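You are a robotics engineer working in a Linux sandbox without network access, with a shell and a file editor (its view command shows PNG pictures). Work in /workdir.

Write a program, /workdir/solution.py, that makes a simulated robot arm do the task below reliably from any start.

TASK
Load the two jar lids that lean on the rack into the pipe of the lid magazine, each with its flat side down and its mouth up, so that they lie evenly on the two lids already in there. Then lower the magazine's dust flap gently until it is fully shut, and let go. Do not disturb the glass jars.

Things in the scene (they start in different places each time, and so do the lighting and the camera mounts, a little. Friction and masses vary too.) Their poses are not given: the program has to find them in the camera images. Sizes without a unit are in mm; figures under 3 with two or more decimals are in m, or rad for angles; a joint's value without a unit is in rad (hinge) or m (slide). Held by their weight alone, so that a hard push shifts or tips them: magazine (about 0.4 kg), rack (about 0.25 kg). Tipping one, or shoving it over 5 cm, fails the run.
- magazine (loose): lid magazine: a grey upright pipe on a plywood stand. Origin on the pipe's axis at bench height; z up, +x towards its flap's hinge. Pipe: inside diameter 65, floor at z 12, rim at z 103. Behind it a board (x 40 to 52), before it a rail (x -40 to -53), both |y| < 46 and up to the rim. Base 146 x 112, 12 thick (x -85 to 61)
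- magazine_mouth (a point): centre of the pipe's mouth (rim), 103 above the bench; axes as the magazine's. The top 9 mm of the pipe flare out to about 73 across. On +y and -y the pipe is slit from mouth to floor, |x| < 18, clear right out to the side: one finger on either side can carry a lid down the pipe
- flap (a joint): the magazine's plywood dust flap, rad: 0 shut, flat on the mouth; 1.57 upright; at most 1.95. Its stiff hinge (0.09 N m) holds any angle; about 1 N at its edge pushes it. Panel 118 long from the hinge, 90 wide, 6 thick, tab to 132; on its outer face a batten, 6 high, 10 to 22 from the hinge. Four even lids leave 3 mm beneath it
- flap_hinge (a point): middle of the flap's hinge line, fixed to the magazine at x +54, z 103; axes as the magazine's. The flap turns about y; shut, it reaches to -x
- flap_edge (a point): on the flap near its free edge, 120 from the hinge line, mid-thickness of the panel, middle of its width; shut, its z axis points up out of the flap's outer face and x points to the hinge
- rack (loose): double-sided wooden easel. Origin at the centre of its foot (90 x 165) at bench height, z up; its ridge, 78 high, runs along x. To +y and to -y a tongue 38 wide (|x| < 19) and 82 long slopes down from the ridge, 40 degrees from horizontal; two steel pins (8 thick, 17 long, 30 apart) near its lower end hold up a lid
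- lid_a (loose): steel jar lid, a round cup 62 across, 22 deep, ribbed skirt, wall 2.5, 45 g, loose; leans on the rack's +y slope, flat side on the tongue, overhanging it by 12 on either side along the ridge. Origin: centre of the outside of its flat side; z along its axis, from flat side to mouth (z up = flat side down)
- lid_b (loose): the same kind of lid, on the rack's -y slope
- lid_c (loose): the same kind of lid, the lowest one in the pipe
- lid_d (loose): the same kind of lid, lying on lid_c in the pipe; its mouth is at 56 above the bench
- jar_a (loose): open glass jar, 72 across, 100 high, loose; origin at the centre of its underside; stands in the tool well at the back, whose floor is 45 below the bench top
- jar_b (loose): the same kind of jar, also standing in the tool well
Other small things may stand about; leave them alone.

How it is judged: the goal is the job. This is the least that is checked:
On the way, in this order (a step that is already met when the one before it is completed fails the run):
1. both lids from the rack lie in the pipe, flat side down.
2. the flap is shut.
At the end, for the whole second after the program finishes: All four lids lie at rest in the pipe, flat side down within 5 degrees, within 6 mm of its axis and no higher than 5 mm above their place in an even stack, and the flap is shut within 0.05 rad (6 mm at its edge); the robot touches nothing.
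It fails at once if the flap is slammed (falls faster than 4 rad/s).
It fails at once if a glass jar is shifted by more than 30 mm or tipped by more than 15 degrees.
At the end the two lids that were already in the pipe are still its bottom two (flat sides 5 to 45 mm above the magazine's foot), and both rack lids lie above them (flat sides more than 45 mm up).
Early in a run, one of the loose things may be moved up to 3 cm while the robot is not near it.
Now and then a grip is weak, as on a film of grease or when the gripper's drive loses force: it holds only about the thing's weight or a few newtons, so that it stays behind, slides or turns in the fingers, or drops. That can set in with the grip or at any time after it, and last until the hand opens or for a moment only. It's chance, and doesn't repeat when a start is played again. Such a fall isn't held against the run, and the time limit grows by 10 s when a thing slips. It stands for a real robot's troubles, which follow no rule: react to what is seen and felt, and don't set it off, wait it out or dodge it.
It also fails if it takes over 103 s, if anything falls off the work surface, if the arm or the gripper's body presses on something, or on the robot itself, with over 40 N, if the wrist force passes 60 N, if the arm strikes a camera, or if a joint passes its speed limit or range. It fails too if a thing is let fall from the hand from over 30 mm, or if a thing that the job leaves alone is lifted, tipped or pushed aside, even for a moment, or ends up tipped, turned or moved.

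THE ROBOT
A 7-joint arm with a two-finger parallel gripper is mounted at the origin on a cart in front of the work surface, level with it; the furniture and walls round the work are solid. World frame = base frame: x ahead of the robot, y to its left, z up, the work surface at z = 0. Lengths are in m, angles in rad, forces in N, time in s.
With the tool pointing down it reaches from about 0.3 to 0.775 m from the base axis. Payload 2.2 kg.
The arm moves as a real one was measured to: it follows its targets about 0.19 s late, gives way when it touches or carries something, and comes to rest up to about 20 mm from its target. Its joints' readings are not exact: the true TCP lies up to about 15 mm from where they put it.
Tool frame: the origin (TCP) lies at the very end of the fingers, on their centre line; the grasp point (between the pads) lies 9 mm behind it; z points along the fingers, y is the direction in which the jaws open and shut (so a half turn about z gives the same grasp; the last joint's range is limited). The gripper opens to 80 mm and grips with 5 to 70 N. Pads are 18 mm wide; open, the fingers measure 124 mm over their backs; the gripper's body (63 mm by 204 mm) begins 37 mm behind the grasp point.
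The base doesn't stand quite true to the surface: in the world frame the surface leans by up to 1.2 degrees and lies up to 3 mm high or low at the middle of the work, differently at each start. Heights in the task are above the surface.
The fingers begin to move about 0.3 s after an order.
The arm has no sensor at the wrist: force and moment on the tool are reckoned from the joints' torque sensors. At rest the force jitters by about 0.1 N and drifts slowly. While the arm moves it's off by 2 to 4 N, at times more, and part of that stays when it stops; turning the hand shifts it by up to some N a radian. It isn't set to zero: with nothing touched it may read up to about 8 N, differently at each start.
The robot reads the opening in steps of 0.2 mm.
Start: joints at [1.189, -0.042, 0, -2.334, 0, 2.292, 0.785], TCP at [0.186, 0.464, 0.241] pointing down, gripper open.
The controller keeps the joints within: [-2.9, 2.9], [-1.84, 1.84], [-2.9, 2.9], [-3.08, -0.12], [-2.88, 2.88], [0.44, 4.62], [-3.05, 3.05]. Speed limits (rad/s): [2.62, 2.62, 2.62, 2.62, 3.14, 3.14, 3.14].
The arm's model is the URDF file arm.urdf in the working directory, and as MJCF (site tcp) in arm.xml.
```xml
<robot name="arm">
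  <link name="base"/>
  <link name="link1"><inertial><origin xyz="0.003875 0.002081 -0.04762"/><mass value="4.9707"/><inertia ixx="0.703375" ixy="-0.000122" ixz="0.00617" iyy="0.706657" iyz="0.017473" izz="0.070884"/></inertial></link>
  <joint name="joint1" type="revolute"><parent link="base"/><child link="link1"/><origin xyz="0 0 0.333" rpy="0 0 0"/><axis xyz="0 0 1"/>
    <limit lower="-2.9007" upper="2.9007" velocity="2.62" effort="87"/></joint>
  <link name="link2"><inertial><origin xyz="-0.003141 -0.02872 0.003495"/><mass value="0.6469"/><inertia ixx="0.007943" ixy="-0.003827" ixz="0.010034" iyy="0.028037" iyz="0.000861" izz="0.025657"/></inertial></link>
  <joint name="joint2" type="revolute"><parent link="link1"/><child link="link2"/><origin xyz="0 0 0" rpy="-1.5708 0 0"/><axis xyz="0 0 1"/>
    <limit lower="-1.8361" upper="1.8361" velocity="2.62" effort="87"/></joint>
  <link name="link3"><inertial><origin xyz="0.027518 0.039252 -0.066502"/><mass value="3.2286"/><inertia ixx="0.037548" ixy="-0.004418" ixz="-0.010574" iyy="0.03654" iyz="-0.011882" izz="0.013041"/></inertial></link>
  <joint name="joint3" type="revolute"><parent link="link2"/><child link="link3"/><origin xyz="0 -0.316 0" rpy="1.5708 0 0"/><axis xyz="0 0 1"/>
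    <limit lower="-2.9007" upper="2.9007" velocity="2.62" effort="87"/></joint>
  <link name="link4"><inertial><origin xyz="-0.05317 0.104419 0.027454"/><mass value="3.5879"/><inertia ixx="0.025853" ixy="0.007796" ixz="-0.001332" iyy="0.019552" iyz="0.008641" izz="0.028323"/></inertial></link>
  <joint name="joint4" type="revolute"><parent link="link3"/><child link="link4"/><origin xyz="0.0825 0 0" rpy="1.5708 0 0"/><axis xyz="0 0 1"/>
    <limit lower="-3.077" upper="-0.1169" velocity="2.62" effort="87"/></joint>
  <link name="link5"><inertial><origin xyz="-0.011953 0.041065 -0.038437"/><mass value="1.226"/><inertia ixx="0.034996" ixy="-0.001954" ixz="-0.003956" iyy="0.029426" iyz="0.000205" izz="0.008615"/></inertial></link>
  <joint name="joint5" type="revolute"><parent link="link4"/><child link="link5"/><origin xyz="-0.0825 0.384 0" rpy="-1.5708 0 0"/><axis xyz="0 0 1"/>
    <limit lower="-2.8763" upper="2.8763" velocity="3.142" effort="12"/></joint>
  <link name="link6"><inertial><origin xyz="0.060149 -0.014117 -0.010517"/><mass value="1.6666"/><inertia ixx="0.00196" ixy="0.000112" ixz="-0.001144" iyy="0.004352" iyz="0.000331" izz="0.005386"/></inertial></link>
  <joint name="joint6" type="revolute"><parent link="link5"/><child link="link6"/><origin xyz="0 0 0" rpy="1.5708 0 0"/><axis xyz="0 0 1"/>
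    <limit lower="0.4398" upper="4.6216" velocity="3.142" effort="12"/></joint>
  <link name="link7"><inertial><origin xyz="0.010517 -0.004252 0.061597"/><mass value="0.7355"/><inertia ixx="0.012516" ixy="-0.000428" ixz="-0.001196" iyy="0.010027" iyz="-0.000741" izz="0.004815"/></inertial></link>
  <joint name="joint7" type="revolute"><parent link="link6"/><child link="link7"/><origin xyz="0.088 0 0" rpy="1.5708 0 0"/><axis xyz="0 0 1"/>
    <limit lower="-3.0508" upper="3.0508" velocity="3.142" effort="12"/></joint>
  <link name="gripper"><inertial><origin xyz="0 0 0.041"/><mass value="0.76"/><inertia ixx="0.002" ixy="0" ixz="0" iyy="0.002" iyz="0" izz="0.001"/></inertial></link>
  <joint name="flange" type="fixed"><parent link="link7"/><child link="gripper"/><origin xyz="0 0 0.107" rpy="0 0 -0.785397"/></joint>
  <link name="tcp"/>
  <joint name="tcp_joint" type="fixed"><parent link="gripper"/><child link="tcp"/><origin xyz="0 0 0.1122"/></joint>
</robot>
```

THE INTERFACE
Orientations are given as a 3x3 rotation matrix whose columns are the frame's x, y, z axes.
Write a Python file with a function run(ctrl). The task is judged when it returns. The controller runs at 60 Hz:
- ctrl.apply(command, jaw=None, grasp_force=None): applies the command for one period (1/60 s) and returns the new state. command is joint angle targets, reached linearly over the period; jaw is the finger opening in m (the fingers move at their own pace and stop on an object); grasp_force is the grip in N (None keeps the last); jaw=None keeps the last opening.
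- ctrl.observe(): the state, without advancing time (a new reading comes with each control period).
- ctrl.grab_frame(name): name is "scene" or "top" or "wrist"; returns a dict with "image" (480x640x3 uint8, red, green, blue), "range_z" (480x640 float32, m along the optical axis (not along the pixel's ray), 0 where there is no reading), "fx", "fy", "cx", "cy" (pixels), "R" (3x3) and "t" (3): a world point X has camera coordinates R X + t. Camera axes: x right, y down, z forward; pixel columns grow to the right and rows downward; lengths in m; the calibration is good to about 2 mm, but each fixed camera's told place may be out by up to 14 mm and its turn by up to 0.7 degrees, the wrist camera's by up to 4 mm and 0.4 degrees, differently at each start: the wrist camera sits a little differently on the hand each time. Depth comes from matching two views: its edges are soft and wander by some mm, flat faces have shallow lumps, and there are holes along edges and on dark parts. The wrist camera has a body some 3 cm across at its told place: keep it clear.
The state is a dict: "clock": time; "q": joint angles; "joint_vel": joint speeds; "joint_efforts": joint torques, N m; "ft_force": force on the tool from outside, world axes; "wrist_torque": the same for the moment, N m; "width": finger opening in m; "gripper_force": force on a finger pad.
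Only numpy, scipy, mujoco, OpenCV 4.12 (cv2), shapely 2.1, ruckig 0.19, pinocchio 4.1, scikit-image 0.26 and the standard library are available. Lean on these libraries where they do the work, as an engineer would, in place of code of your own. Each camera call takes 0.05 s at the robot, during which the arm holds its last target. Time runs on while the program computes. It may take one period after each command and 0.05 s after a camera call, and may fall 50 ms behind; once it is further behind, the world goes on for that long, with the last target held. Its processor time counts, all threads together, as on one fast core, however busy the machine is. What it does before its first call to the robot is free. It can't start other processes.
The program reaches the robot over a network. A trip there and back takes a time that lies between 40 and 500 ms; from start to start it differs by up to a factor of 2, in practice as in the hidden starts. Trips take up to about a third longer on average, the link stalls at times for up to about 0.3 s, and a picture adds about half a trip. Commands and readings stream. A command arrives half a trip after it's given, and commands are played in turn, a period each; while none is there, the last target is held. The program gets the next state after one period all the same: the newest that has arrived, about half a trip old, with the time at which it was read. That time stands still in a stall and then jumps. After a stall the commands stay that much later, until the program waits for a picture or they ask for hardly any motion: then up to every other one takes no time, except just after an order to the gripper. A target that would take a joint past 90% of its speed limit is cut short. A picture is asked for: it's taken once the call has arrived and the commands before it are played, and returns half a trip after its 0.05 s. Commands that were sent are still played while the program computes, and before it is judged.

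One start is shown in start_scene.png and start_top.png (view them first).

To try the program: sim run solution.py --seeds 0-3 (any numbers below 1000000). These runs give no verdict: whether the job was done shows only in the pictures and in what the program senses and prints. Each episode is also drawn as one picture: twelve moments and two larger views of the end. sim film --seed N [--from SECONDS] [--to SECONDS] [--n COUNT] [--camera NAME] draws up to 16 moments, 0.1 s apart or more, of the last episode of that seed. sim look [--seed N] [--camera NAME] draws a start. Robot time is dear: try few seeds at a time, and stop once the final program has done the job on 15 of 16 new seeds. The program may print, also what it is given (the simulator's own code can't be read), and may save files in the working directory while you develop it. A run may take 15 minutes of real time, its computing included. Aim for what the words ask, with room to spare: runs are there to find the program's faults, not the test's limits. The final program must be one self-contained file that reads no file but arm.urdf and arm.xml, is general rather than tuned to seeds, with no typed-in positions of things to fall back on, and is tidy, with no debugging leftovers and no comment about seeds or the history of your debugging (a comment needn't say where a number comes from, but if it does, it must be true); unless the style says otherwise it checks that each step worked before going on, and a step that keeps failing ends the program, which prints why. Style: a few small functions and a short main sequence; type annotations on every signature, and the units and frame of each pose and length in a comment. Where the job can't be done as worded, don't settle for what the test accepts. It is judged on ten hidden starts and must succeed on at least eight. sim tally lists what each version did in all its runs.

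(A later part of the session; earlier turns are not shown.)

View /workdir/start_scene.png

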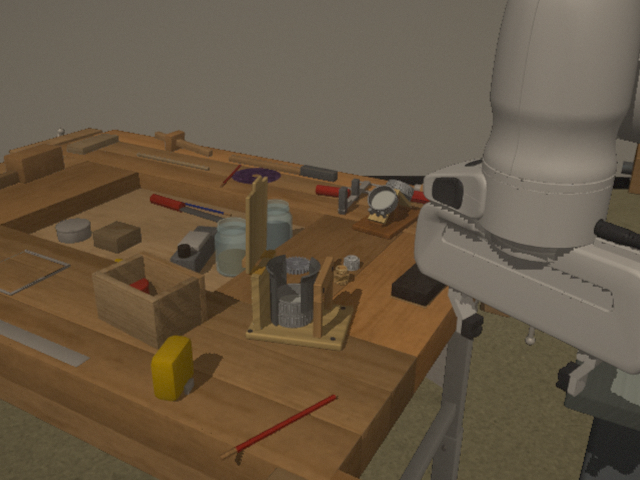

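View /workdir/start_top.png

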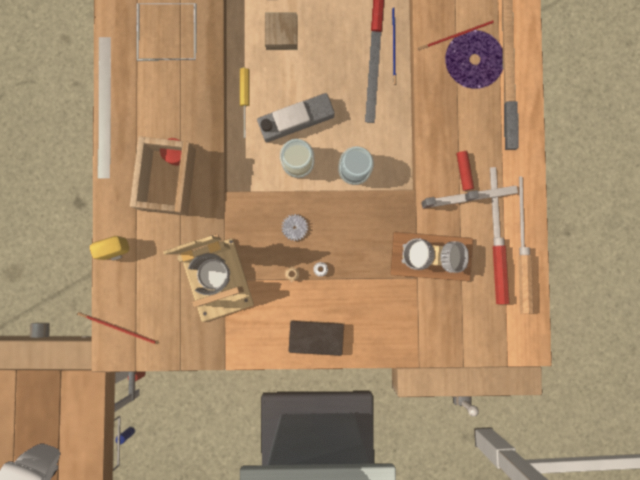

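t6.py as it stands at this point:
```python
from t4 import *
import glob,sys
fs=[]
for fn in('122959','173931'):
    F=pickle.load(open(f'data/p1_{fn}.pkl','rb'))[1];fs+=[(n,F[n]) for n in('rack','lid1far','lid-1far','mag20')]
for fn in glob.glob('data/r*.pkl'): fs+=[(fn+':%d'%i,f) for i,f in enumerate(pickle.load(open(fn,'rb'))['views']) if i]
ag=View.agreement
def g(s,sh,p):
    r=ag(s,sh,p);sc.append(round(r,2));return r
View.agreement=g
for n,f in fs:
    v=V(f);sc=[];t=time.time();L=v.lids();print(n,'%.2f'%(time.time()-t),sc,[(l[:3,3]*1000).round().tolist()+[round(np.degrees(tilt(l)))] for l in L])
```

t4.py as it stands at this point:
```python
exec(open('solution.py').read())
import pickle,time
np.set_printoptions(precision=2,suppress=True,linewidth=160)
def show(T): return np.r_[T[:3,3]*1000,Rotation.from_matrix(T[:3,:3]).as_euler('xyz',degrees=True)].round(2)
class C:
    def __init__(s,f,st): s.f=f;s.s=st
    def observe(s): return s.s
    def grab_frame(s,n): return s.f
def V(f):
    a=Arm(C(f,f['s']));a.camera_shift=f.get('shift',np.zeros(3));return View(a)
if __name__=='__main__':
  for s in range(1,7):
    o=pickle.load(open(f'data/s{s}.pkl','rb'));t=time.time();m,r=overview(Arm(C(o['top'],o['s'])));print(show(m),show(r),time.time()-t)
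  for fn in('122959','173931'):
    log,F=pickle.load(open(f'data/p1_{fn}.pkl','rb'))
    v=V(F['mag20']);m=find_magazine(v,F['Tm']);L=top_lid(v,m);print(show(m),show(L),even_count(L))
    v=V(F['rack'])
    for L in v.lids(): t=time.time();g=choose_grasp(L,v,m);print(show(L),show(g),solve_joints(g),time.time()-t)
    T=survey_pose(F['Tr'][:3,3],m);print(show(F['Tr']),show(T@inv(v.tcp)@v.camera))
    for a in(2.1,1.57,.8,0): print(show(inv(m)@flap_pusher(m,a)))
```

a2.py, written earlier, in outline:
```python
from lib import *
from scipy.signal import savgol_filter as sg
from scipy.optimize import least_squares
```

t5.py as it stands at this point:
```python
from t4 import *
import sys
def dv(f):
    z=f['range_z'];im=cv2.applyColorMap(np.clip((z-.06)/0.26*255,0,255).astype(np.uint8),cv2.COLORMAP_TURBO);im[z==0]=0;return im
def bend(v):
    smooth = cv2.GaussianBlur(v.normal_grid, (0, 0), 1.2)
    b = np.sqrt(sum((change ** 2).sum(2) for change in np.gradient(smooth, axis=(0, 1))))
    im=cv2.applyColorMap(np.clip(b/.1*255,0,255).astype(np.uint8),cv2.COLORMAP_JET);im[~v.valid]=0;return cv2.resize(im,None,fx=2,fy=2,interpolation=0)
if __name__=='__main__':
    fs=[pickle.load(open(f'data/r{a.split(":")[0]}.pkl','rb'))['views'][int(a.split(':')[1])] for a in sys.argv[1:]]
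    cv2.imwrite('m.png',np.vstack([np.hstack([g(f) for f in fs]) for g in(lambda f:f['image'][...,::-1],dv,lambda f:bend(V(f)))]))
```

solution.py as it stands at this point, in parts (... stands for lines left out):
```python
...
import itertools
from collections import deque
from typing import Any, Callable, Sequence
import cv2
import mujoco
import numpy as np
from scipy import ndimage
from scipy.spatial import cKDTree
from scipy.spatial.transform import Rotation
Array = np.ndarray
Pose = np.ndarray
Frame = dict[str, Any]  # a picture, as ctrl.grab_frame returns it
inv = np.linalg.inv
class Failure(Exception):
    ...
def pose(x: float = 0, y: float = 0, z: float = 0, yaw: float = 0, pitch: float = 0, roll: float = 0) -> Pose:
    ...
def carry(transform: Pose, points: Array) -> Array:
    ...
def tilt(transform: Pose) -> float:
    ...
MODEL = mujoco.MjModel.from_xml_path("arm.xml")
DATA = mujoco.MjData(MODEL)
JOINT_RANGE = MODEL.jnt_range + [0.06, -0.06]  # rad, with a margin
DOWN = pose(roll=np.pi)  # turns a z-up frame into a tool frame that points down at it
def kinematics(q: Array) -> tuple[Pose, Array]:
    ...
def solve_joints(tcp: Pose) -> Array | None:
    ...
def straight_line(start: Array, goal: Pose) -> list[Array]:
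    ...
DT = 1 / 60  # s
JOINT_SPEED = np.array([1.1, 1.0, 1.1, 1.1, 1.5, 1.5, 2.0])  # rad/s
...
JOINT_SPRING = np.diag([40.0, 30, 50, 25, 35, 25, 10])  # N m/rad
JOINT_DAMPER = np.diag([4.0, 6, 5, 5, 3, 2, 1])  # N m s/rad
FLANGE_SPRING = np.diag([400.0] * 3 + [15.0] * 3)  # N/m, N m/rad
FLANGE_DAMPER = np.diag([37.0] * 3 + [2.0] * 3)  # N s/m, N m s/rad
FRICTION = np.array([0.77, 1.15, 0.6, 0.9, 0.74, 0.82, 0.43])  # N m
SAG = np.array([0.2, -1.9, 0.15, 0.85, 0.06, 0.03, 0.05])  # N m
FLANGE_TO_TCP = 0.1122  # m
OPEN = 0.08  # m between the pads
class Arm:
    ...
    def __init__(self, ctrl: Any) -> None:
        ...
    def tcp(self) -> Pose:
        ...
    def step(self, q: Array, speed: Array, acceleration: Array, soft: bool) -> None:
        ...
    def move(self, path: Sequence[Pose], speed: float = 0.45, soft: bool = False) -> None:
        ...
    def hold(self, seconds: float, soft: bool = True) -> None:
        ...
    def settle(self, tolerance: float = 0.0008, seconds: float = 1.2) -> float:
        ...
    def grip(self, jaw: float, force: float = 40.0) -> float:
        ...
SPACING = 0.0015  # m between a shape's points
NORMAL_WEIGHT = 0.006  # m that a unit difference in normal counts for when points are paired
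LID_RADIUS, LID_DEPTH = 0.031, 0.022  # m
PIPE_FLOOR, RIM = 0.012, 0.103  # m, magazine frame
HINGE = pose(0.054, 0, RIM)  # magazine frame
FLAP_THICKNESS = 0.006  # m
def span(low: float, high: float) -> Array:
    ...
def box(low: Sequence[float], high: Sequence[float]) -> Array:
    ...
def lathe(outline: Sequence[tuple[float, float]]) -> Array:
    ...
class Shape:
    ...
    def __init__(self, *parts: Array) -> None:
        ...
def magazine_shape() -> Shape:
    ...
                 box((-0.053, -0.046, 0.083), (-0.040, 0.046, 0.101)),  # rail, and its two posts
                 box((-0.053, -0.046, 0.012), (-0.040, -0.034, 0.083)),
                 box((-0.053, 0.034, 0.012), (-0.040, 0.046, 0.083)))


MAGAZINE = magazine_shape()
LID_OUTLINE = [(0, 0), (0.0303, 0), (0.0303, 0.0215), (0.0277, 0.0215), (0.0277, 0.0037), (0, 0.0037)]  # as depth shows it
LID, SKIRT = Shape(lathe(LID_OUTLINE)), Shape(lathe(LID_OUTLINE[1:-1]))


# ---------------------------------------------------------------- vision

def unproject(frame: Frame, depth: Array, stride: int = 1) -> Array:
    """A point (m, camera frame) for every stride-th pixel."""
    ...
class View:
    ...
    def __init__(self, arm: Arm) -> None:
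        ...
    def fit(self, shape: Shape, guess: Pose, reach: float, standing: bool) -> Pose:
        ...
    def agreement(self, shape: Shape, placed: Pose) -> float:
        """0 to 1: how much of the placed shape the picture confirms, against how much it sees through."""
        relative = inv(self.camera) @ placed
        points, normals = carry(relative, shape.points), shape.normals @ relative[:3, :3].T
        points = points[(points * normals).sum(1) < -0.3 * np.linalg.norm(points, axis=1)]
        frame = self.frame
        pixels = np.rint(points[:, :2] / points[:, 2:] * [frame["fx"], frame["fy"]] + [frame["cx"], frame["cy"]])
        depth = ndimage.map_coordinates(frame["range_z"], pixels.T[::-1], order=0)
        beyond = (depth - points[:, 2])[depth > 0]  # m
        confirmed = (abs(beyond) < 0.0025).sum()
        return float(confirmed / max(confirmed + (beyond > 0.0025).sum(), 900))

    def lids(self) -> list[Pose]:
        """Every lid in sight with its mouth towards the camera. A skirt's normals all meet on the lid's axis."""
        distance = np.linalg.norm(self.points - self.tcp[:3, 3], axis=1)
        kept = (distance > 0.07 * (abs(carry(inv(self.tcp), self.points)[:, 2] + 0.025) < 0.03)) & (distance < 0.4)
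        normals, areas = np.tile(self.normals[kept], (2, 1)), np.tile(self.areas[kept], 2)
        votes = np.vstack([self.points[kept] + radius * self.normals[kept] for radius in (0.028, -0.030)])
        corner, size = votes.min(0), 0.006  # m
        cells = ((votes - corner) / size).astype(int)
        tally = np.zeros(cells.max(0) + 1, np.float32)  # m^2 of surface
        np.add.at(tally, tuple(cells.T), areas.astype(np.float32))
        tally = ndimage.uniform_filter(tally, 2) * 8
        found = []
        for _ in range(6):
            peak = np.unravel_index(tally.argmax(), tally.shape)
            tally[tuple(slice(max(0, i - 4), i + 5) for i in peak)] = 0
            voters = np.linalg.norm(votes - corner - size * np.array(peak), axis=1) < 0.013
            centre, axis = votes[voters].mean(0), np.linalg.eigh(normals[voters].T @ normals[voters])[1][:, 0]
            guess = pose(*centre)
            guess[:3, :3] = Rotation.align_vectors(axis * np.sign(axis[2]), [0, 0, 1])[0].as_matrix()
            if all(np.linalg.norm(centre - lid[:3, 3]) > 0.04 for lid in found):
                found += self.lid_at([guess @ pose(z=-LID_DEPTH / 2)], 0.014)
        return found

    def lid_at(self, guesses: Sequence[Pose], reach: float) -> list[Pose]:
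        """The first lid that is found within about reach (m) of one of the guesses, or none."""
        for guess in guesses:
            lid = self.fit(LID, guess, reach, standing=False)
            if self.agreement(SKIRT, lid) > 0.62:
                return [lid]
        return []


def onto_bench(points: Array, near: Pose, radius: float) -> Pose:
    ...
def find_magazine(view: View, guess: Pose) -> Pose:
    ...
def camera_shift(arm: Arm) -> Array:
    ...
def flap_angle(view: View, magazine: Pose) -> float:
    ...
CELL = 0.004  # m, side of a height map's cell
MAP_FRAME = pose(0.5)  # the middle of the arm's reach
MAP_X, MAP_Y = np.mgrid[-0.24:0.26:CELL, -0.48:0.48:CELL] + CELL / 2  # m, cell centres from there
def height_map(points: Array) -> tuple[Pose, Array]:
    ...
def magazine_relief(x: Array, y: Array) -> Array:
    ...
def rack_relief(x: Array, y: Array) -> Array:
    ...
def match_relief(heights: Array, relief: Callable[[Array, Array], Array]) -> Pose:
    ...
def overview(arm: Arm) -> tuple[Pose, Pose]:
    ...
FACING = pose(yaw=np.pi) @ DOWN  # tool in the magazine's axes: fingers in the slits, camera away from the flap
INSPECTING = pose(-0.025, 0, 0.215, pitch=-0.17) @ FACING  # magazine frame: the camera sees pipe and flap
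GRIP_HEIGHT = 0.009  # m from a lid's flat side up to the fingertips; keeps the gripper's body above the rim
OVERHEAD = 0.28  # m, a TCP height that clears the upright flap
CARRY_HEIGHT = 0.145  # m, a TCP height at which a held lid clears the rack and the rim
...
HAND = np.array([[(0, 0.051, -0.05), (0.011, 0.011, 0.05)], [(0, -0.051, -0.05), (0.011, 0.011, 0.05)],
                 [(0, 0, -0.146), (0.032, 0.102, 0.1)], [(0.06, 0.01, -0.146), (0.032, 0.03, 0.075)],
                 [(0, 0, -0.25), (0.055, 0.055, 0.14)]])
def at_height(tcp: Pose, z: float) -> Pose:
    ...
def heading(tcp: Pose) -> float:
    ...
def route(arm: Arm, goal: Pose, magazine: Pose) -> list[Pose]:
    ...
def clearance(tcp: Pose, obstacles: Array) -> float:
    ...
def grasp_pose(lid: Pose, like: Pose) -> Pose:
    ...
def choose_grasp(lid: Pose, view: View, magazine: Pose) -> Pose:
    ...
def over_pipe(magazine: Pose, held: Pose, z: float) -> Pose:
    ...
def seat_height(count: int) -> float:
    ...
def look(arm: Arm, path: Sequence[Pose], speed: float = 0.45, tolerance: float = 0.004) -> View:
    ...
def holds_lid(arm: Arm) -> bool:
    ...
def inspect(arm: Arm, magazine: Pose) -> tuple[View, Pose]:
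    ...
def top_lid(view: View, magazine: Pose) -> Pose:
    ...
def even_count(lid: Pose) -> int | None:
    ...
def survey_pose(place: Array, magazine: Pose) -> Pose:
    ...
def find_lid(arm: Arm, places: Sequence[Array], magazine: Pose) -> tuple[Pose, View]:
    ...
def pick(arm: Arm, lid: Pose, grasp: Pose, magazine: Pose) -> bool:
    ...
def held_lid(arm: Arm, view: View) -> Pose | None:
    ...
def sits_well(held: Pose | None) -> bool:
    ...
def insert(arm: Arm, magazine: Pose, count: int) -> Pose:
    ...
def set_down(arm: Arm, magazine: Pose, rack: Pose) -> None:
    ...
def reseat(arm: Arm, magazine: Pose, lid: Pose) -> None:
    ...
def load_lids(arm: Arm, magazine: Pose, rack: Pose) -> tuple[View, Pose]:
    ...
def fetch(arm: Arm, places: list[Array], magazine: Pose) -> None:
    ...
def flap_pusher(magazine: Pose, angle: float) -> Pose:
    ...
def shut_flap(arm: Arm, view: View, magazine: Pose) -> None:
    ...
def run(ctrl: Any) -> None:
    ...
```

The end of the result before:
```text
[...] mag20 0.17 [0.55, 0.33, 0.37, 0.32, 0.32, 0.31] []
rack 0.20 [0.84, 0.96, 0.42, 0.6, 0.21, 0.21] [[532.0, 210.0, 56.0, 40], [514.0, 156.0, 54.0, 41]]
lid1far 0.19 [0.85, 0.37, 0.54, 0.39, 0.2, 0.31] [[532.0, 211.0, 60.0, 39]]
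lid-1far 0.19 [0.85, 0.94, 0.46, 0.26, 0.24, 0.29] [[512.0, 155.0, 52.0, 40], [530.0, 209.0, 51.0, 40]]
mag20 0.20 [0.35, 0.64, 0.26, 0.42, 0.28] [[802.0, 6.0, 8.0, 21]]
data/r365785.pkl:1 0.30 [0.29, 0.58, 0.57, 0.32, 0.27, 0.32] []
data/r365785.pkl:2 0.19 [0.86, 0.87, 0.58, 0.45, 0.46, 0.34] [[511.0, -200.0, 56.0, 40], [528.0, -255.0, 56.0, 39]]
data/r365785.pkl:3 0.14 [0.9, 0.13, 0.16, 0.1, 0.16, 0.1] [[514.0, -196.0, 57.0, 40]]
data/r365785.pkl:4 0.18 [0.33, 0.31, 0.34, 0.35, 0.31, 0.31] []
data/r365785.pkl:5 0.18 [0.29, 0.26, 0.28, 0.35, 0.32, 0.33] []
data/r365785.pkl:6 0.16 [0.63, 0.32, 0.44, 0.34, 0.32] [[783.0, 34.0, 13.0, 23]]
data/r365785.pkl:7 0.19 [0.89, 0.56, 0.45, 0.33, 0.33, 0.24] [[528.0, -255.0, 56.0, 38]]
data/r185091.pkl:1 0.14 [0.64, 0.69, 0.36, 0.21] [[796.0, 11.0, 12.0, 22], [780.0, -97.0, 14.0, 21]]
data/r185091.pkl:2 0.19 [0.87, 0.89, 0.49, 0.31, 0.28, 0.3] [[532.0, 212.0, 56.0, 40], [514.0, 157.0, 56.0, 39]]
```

```bash
cd /workdir; python3 - <<'E'
s=open('solution.py').read()
s=s.replace("(distance > 0.07 * (abs(carry(inv(self.tcp), self.points)[:, 2] + 0.025) < 0.03)) & (distance < 0.4)","(distance > 0.07) & (distance < 0.4)  # m: neither the fingers nor far things")
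s=s.replace("LID, SKIRT = Shape(lathe(LID_OUTLINE)), Shape(lathe(LID_OUTLINE[1:-1]))","LID, LID_SKIRT, LID_FLOOR = (Shape(lathe(part)) for part in (LID_OUTLINE, LID_OUTLINE[1:-1], LID_OUTLINE[-2:]))")
s=s.replace("self.agreement(SKIRT, lid) > 0.62","self.agreement(LID_SKIRT, lid) > 0.65 and self.agreement(LID_FLOOR, lid) > 0.7")
s=s.replace("(beyond > 0.0025).sum(), 900))","(beyond > 0.0025).sum(), len(shape.points) / 8))")
open('solution.py','w').write(s)
E
cat >> t6.py <<'E'
for fn in glob.glob('data/r365785.pkl'):
    F=pickle.load(open(fn,'rb'))['views']
    for i in(1,4,5,6):
        sc=[];v=V(F[i]);m=find_magazine(v,pose(.55,.238,0,-.1));print(sc)
        if i in(1,6): print(show(top_lid(v,m)),sc,flap_angle(v,m))
        else: print(show(held_lid(Arm(C(F[i],F[i]['s'])),v)),sc)
E
OMP_NUM_THREADS=1 python3 t6.py
```

```text
rack 0.21 [0.81, 1.0, 0.95, 0.06, 0.57, 0.38, 0.63, 0.72, 0.04] [[511.0, -201.0, 57.0, 41]]
lid1far 0.15 [0.86, 1.0, 0.32, 0.16, 0.45, 0.28, 0.33] [[512.0, -198.0, 59.0, 40]]
lid-1far 0.19 [0.85, 1.0, 0.96, 0.06, 0.94, 0.02, 0.59, 0.21, 0.42] [[525.0, -256.0, 54.0, 39]]
mag20 0.18 [0.62, 0.63, 0.69, 0.0, 0.61, 0.61, 0.59] []
rack 0.19 [0.84, 1.0, 0.96, 0.04, 0.8, 0.01, 0.96, 0.02, 0.21, 0.21] [[532.0, 210.0, 56.0, 40]]
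lid1far 0.19 [0.85, 1.0, 0.7, 0.12, 1.0, 0.14, 0.74, 0.0, 0.2, 0.58] [[532.0, 211.0, 60.0, 39]]
lid-1far 0.19 [0.85, 1.0, 0.95, 0.04, 0.88, 0.03, 0.26, 0.45, 0.29] [[512.0, 155.0, 52.0, 40]]
mag20 0.20 [0.35, 0.98, 0.13, 0.99, 0.07, 0.26, 0.79, 0.01, 0.53] []
data/r365785.pkl:1 0.19 [0.29, 0.97, 0.14, 0.82, 0.1, 0.61, 0.51, 0.6] []
data/r365785.pkl:2 0.20 [0.86, 1.0, 0.87, 1.0, 1.0, 0.01, 0.86, 0.0, 0.49, 0.65, 0.03] [[511.0, -200.0, 56.0, 40], [528.0, -255.0, 56.0, 39]]
data/r365785.pkl:3 0.12 [0.13, 0.16, 0.19, 0.31, 0.19, 0.0] []
data/r365785.pkl:4 0.18 [0.63, 0.58, 0.63, 0.66, 0.0, 0.58, 0.31] []
data/r365785.pkl:5 0.17 [0.56, 0.5, 0.54, 0.67, 0.04, 0.61, 0.63] []
data/r365785.pkl:6 0.19 [0.99, 0.0, 0.98, 0.08, 0.32, 0.83, 0.02, 0.34, 0.43] []
data/r365785.pkl:7 0.20 [0.89, 1.0, 1.0, 0.02, 0.49, 0.63, 0.53, 0.24] [[528.0, -255.0, 56.0, 38]]
data/r185091.pkl:1 0.17 [0.98, 0.0, 1.0, 0.03, 0.36, 0.98, 0.05, 1.0, 0.01, 0.21] []
data/r185091.pkl:2 0.18 [0.87, 1.0, 0.89, 1.0, 0.87, 0.52, 0.46, 0.28, 0.57] [[532.0, 212.0, 56.0, 40], [514.0, 157.0, 56.0, 39]]
[0.88]
[-0.96 -0.37 33.85 -0.4  -0.91 -1.19] [0.88, 0.32, 0.68, 0.24, 0.88, 1.0] 1.6034298815052594
Traceback (most recent call last):
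  File "/workdir/t6.py", line 16, in <module>
    sc=[];v=V(F[i]);m=find_magazine(v,pose(.55,.238,0,-.1));print(sc)
                      ~~~~~~~~~~~~~^^^^^^^^^^^^^^^^^^^^^^^^
  File "<string>", line 380, in find_magazine
t4.Failure: the wrist camera can't make out the magazine
```

```bash
cd /workdir; sed -i 's|len(shape.points) / 8))|min(len(shape.points) / 6, 900)))|' solution.py; OMP_NUM_THREADS=1 python3 t6.py | tail -n 17; cat solution.py devtail.py > dev.py; sim run dev.py --seeds 2-4
```

```text
data/r365785.pkl:1 0.19 [0.29, 0.82, 0.1, 0.81, 0.07, 0.46, 0.38, 0.45] []
data/r365785.pkl:2 0.20 [0.86, 1.0, 0.87, 1.0, 0.82, 0.01, 0.64, 0.49, 0.49] [[511.0, -200.0, 56.0, 40], [528.0, -255.0, 56.0, 39]]
data/r365785.pkl:3 0.13 [0.13, 0.16, 0.14, 0.23, 0.14, 0.0] []
data/r365785.pkl:4 0.18 [0.47, 0.44, 0.48, 0.49, 0.43, 0.31] []
data/r365785.pkl:5 0.18 [0.42, 0.37, 0.4, 0.5, 0.46, 0.47] []
data/r365785.pkl:6 0.17 [0.89, 0.0, 0.97, 0.06, 0.32, 0.62, 0.34, 0.43] []
data/r365785.pkl:7 0.18 [0.89, 1.0, 0.8, 0.02, 0.49, 0.47, 0.46, 0.24] [[528.0, -255.0, 56.0, 38]]
data/r185091.pkl:1 0.17 [0.91, 0.0, 0.98, 0.02, 0.36, 0.98, 0.04, 0.87, 0.01, 0.21] []
data/r185091.pkl:2 0.23 [0.87, 1.0, 0.89, 1.0, 0.69, 0.39, 0.43, 0.28, 0.43] [[532.0, 212.0, 56.0, 40], [514.0, 157.0, 56.0, 39]]
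[0.88]
[-0.96 -0.37 33.85 -0.4  -0.91 -1.19] [0.88, 0.32, 0.68, 0.24, 0.88, 1.0] 1.6034298815052594
[0.9]
[  0.29   0.14   8.81 179.94   0.08  -7.15] [0.9, 0.92, 1.0]
[0.87]
[  0.18   0.19   8.76 179.96   0.08  -0.84] [0.87, 0.92, 1.0]
[0.87]
[ 0.46 -0.01 56.    0.33  0.43  1.74] [0.87, 0.41, 0.88, 1.0] 1.6054097879419473
seed 2: ran (51.19 s, 1.53 s of it while the program computed)
  peaks (forces smoothed over 0.04 s; joint_speed as a share of its limit): {'wrist_N': 6.02, 'joint_speed': 0.65}
  printed:
    0.2 camera_shift [ 0.  0. -0.] 
    0.6 overview ([ 562.  -194.     6.3    1.1  -24. ] [526.  198.   12.3   1.1 -18. ]) 
    3.5 find_magazine [ 551.6 -201.3   -2.1    0.8  -26.9] v1 0.90
    3.6 top_lid [-1.1 -0.  34.2  1.2  0.8] 
    6.0 find_lid ([514.3 157.1  55.8  40.1  -2.6] v2) 
    6.0 choose_grasp [512.4 151.6  62.7 139.9  69.1] [ 0.19  0.42  0.   -2.3   1.52  2.55 -1.63]
    9.9 grip 0.0592 err [ 0.47  0.02 -0.23] F [ 0.21 -1.9  -1.72]
    11.7 pick True 
    14.1 held_lid [  0.4   0.7   9.2 179.8   1.1] 
    14.2 find_magazine [ 550.9 -202.3   -2.3    0.6  -26.9] v4 0.92
    15.6 held_lid [  0.5   0.7   8.8 179.9   4.8] 
    15.7 find_magazine [ 550.7 -201.9   -2.5    0.5  -26.7] v5 0.87
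    18.6 grip 0.0785 err [-0.26 -0.8   1.04] F [-0.53  1.37 -3.35]
    21.1 find_magazine [ 551.9 -201.2   -2.     0.8  -26.7] v6 0.89
    21.2 top_lid [ 0.1 -1.  56.2  0.8  2.7] 
    23.5 find_lid ([532.6 212.2  56.5  39.4  -5.2] v7) 
    23.6 choose_grasp [ 534.3  217.6   63.5  140.6 -112.1] [ 0.53  0.76 -0.   -1.63 -0.46  1.81 -2.78]
    28.8 grip 0.0594 err [0.33 0.65 0.11] F [-2.36 -0.74 -0.54]
    30.5 pick True 
    33.4 held_lid [  0.3   0.7   9.9 180.   -3.1] 
    33.5 find_magazine [ 550.9 -202.3   -2.3    0.6  -26.8] v9 0.92
    36.4 held_lid [  0.6   0.7   9.5 179.9   0.9] 
    36.4 find_magazine [ 550.7 -202.    -2.5    0.5  -26.8] v10 0.87
    38.9 grip 0.0785 err [ 0.26 -0.74  1.21] F [ 0.43  1.68 -0.71]
    41.4 find_magazine [ 551.7 -201.4   -2.     0.8  -26.8] v11 0.87
    41.4 top_lid [ 1.  -0.6 78.1  0.2  1.3] 
    41.4 flap_angle 1.7005 
    49.7 find_magazine [ 551.4 -200.8   -2.     0.8  -26.2] v12 0.90
    49.7 flap_angle 0.0012 
    Four lids lie evenly in the pipe and the flap is shut.
    saved 90045
seed 3: ran (46.43 s, 1.71 s of it while the program computed)
  peaks (forces smoothed over 0.04 s; joint_speed as a share of its limit): {'wrist_N': 3.42, 'joint_speed': 0.65}
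  printed:
    0.1 camera_shift [-0.  0.  0.] 
    0.4 overview ([498.  182.   -2.3   1.  -18. ] [ 502.  -234.    -0.5    1.     6. ]) 
    2.8 find_magazine [506.1 182.4  -1.4   1.7 -20.7] v1 0.89
    2.9 top_lid [ 0.5  0.1 34.   0.8 -5.5] 
    5.5 find_lid ([ 494.8 -198.3   47.2   39.1    2.7] v2) 
    5.6 choose_grasp [ 494.7 -192.6   54.2  140.9   89.1] [-0.24  0.46 -0.   -2.25 -1.29  2.46  0.12]
    9.7 grip 0.0590 err [ 0.44 -0.24 -0.39] F [-0.2   1.89 -1.19]
    11.5 pick True 
    13.7 held_lid [ -0.3   0.3   8.7 179.9   2.4] 
    13.7 find_magazine [506.2 181.7  -1.9   1.7 -20.6] v4 0.91
    15.1 held_lid [ -0.4   0.5   8.9 179.9   3.7] 
    15.2 find_magazine [505.8 181.   -2.3   1.7 -20.7] v5 0.87
    18.0 grip 0.0785 err [-0.44  1.69  0.66] F [-2.05  0.97  0.72]
    20.4 find_magazine [506.2 182.4  -1.5   1.7 -20.5] v6 0.87
    20.4 top_lid [-0.5  1.  56.1  0.7  3.5] 
    22.9 find_lid ([ 497.2 -255.9   47.9   38.1   -1.9] v7) 
    22.9 choose_grasp [ 497.4 -261.5   55.   141.9   88.8] [-0.64  0.69  0.   -1.79  0.55  1.96 -1.76]
    26.5 grip 0.0594 err [ 0.21 -0.53  0.24] F [-0.02  0.23  0.94]
    27.8 pick True 
    30.2 held_lid [  1.1   0.3   9.4 179.8   9.4] 
    30.3 find_magazine [506.2 181.5  -1.9   1.7 -20.5] v9 0.92
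    31.6 held_lid [  1.    0.5   9.6 179.8   4.9] 
    31.7 find_magazine [505.7 181.   -2.3   1.7 -20.8] v10 0.86
    34.1 grip 0.0785 err [-0.13  1.45  0.77] F [-0.83  0.97  1.42]
    36.3 find_magazine [506.4 182.6  -1.4   1.7 -20.4] v11 0.85
    36.3 top_lid [-0.5  0.4 77.9  0.6  0.3] 
    36.3 flap_angle 1.8814 
    45.0 find_magazine [505.2 185.8  -1.5   1.7 -17.7] v12 0.81
    45.0 flap_angle -0.0033 
    Four lids lie evenly in the pipe and the flap is shut.
    saved 1073921
seed 4: ran (47.63 s, 1.68 s of it while the program computed)
  peaks (forces smoothed over 0.04 s; joint_speed as a share of its limit): {'wrist_N': 3.02, 'joint_speed': 0.65}
  printed:
    0.1 camera_shift [-0.  0. -0.] 
    0.4 overview ([ 538.  -218.   -13.6    0.9  -18. ] [578.  222.  -15.6   0.9 -18. ]) 
    3.3 find_magazine [ 551.6 -230.3    6.7    0.9  -19.6] v1 0.88
    3.4 top_lid [-1.5  0.5 34.3  1.9  1.8] 
    6.1 find_lid ([582.9 173.7  57.6  37.8  -4.1] v2) 
    6.2 choose_grasp [581.2 168.4  64.7 142.2  68.5] [ 0.21  0.54  0.   -2.07  1.32  2.56 -1.38]
    9.8 grip 0.0592 err [ 0.3  -0.04  0.3 ] F [-2.06 -2.55 -1.35]
    11.5 pick True 
    13.9 held_lid [  0.5   1.    9.6 179.8  -3.8] 
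    13.9 find_magazine [ 551.5 -230.6    6.2    1.1  -19.6] v4 0.91
    15.2 held_lid [  0.4   0.9   9.5 179.8   0.1] 
    15.3 find_magazine [ 550.8 -231.6    6.     1.2  -20. ] v5 0.87
    18.1 grip 0.0785 err [1.09 1.57 0.76] F [ 1.65 -1.43  0.01]
    20.4 find_magazine [ 551.9 -230.4    6.6    0.9  -19.5] v6 0.87
    20.4 top_lid [ 1.1 -0.2 55.9  0.2  0.6] 
    22.9 find_lid ([601.3 228.5  57.   41.4  -3.5] v7) 
    22.9 choose_grasp [ 603.2  234.2   63.8  138.6 -143.7] [ 0.52  1.02 -0.   -1.17 -0.46  1.6  -2.44]
    27.3 grip 0.0599 err [ 0.48  0.11 -0.22] F [ 4.72  3.45 -1.54]
    29.0 pick True 
    31.3 held_lid [  0.6   1.    9.4 179.9 -11.6] 
    31.4 find_magazine [ 551.6 -230.6    6.2    1.1  -19.5] v9 0.91
    32.7 held_lid [  0.6   0.9   9.4 179.9  14.7] 
    32.8 find_magazine [ 550.6 -231.2    5.9    1.2  -20.2] v10 0.86
    35.2 grip 0.0785 err [0.8  1.42 0.87] F [ 2.88 -0.95 -0.13]
    37.3 find_magazine [ 552.  -230.5    6.6    0.9  -19.7] v11 0.85
    37.3 top_lid [ 0.3  0.3 77.9  0.5  3.1] 
    37.3 flap_angle 1.8690 
    Stopped: the wrist camera can't make out the magazine.
    saved 3650713
seed 2 drawn, picture: /workdir/pics/film_13_2.png
seed 3 drawn, picture: /workdir/pics/film_13_3.png
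seed 4 drawn, picture: /workdir/pics/film_13_4.png
3 run
```

```bash
cd /workdir; sed -i 's/^def bend(v):/def bend0(v):/; s/,lambda f:bend(V(f)))/)/' t5.py; python3 t5.py 90045:12 1073921:12 3650713:12; sim film --seed 4 --from 37 --to 47 --n 16
```

View /workdir/m.png

View /workdir/pics/film_13_3.png

```text
picture: /workdir/pics/part_0_4.png
```

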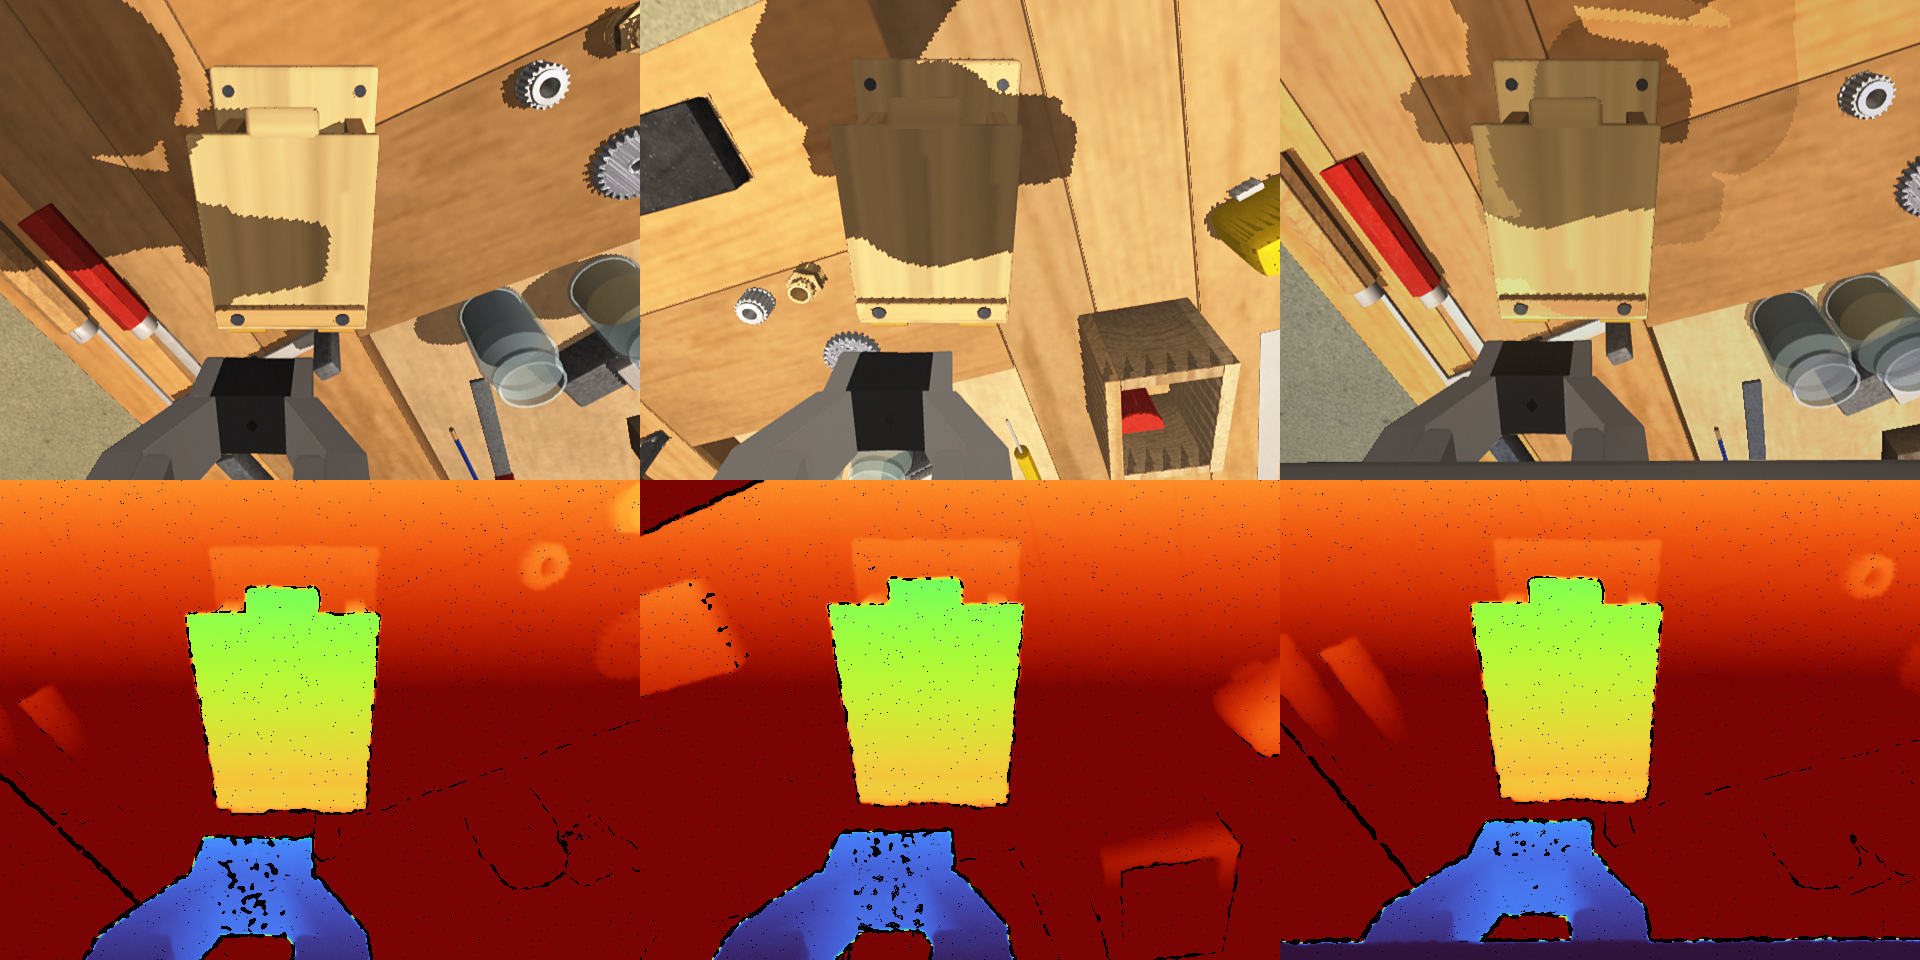

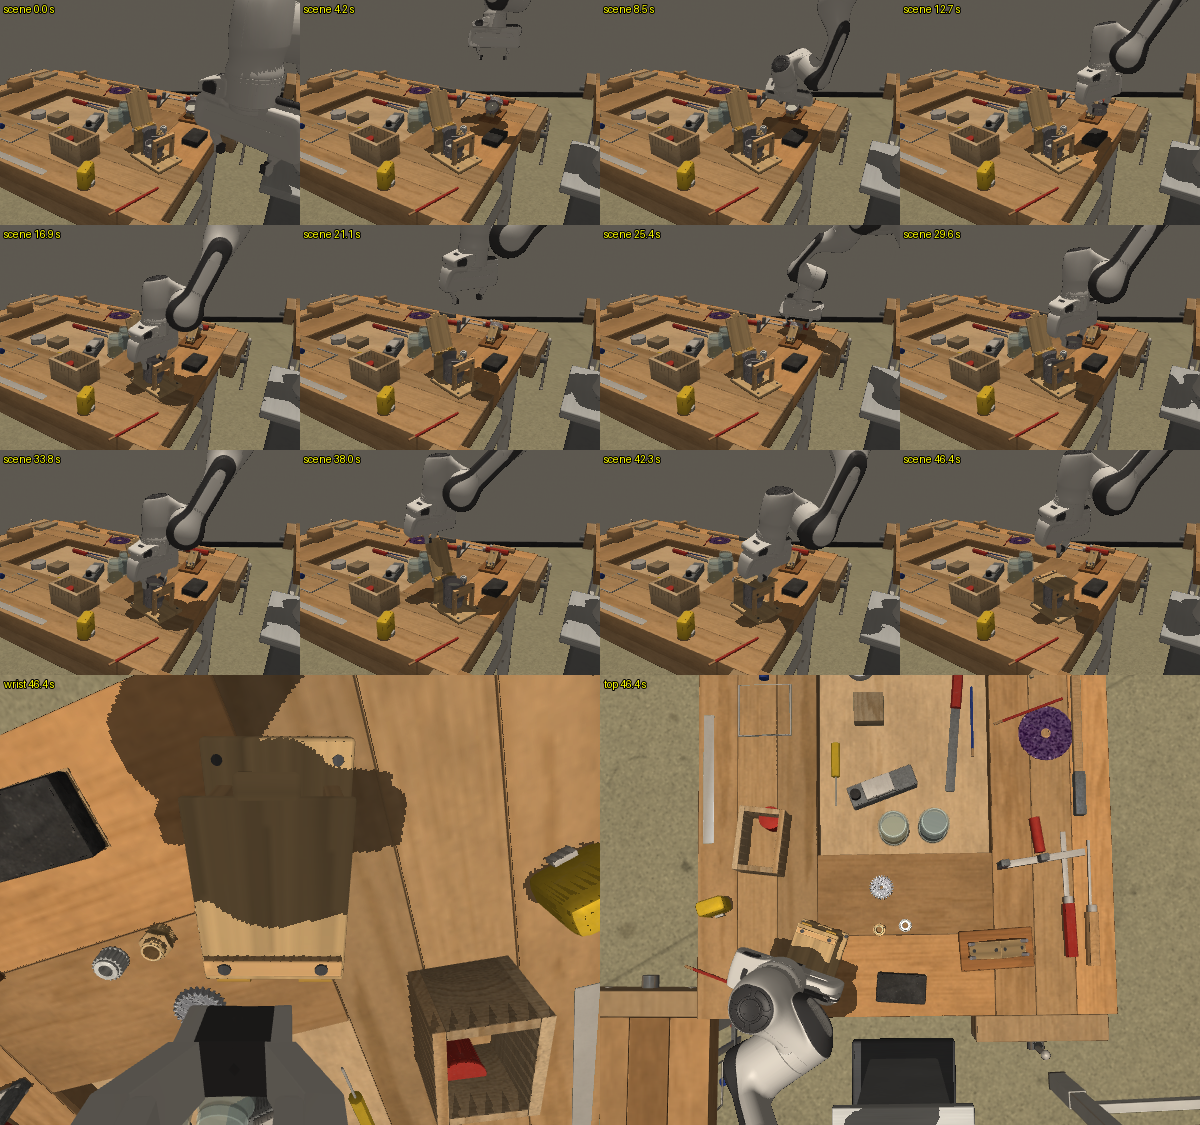

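View /workdir/pics/part_0_4.png

```bash
cd /workdir; cat > t7.py <<'E'
from t4 import *
from a2 import plot
import sys
L=pickle.load(open(f'data/r{sys.argv[1]}.pkl','rb'))['log']
W=np.array([kinematics(l[0])[0][:3,3] for l in L]);P=np.array([kinematics(l[2]['q'])[0][:3,3] for l in L]);d=np.array([l[3] for l in L])
E=P-W[np.clip(np.arange(len(L))-np.rint(d).astype(int),0,None)];F=np.array([l[2]['ft_force'] for l in L]);soft=np.array([l[1] for l in L])*1.
plot([[P[:,2],soft*.05],list(np.clip(E.T,-.005,.005)),list(F.T),[np.array([l[2]['width'] for l in L])],[np.array([l[2]['gripper_force'] for l in L])],[d],list(np.array([l[4] for l in L]).T[[0,1,3,5]])],'w.png')
E
python3 t7.py 3650713
```

View /workdir/w.png

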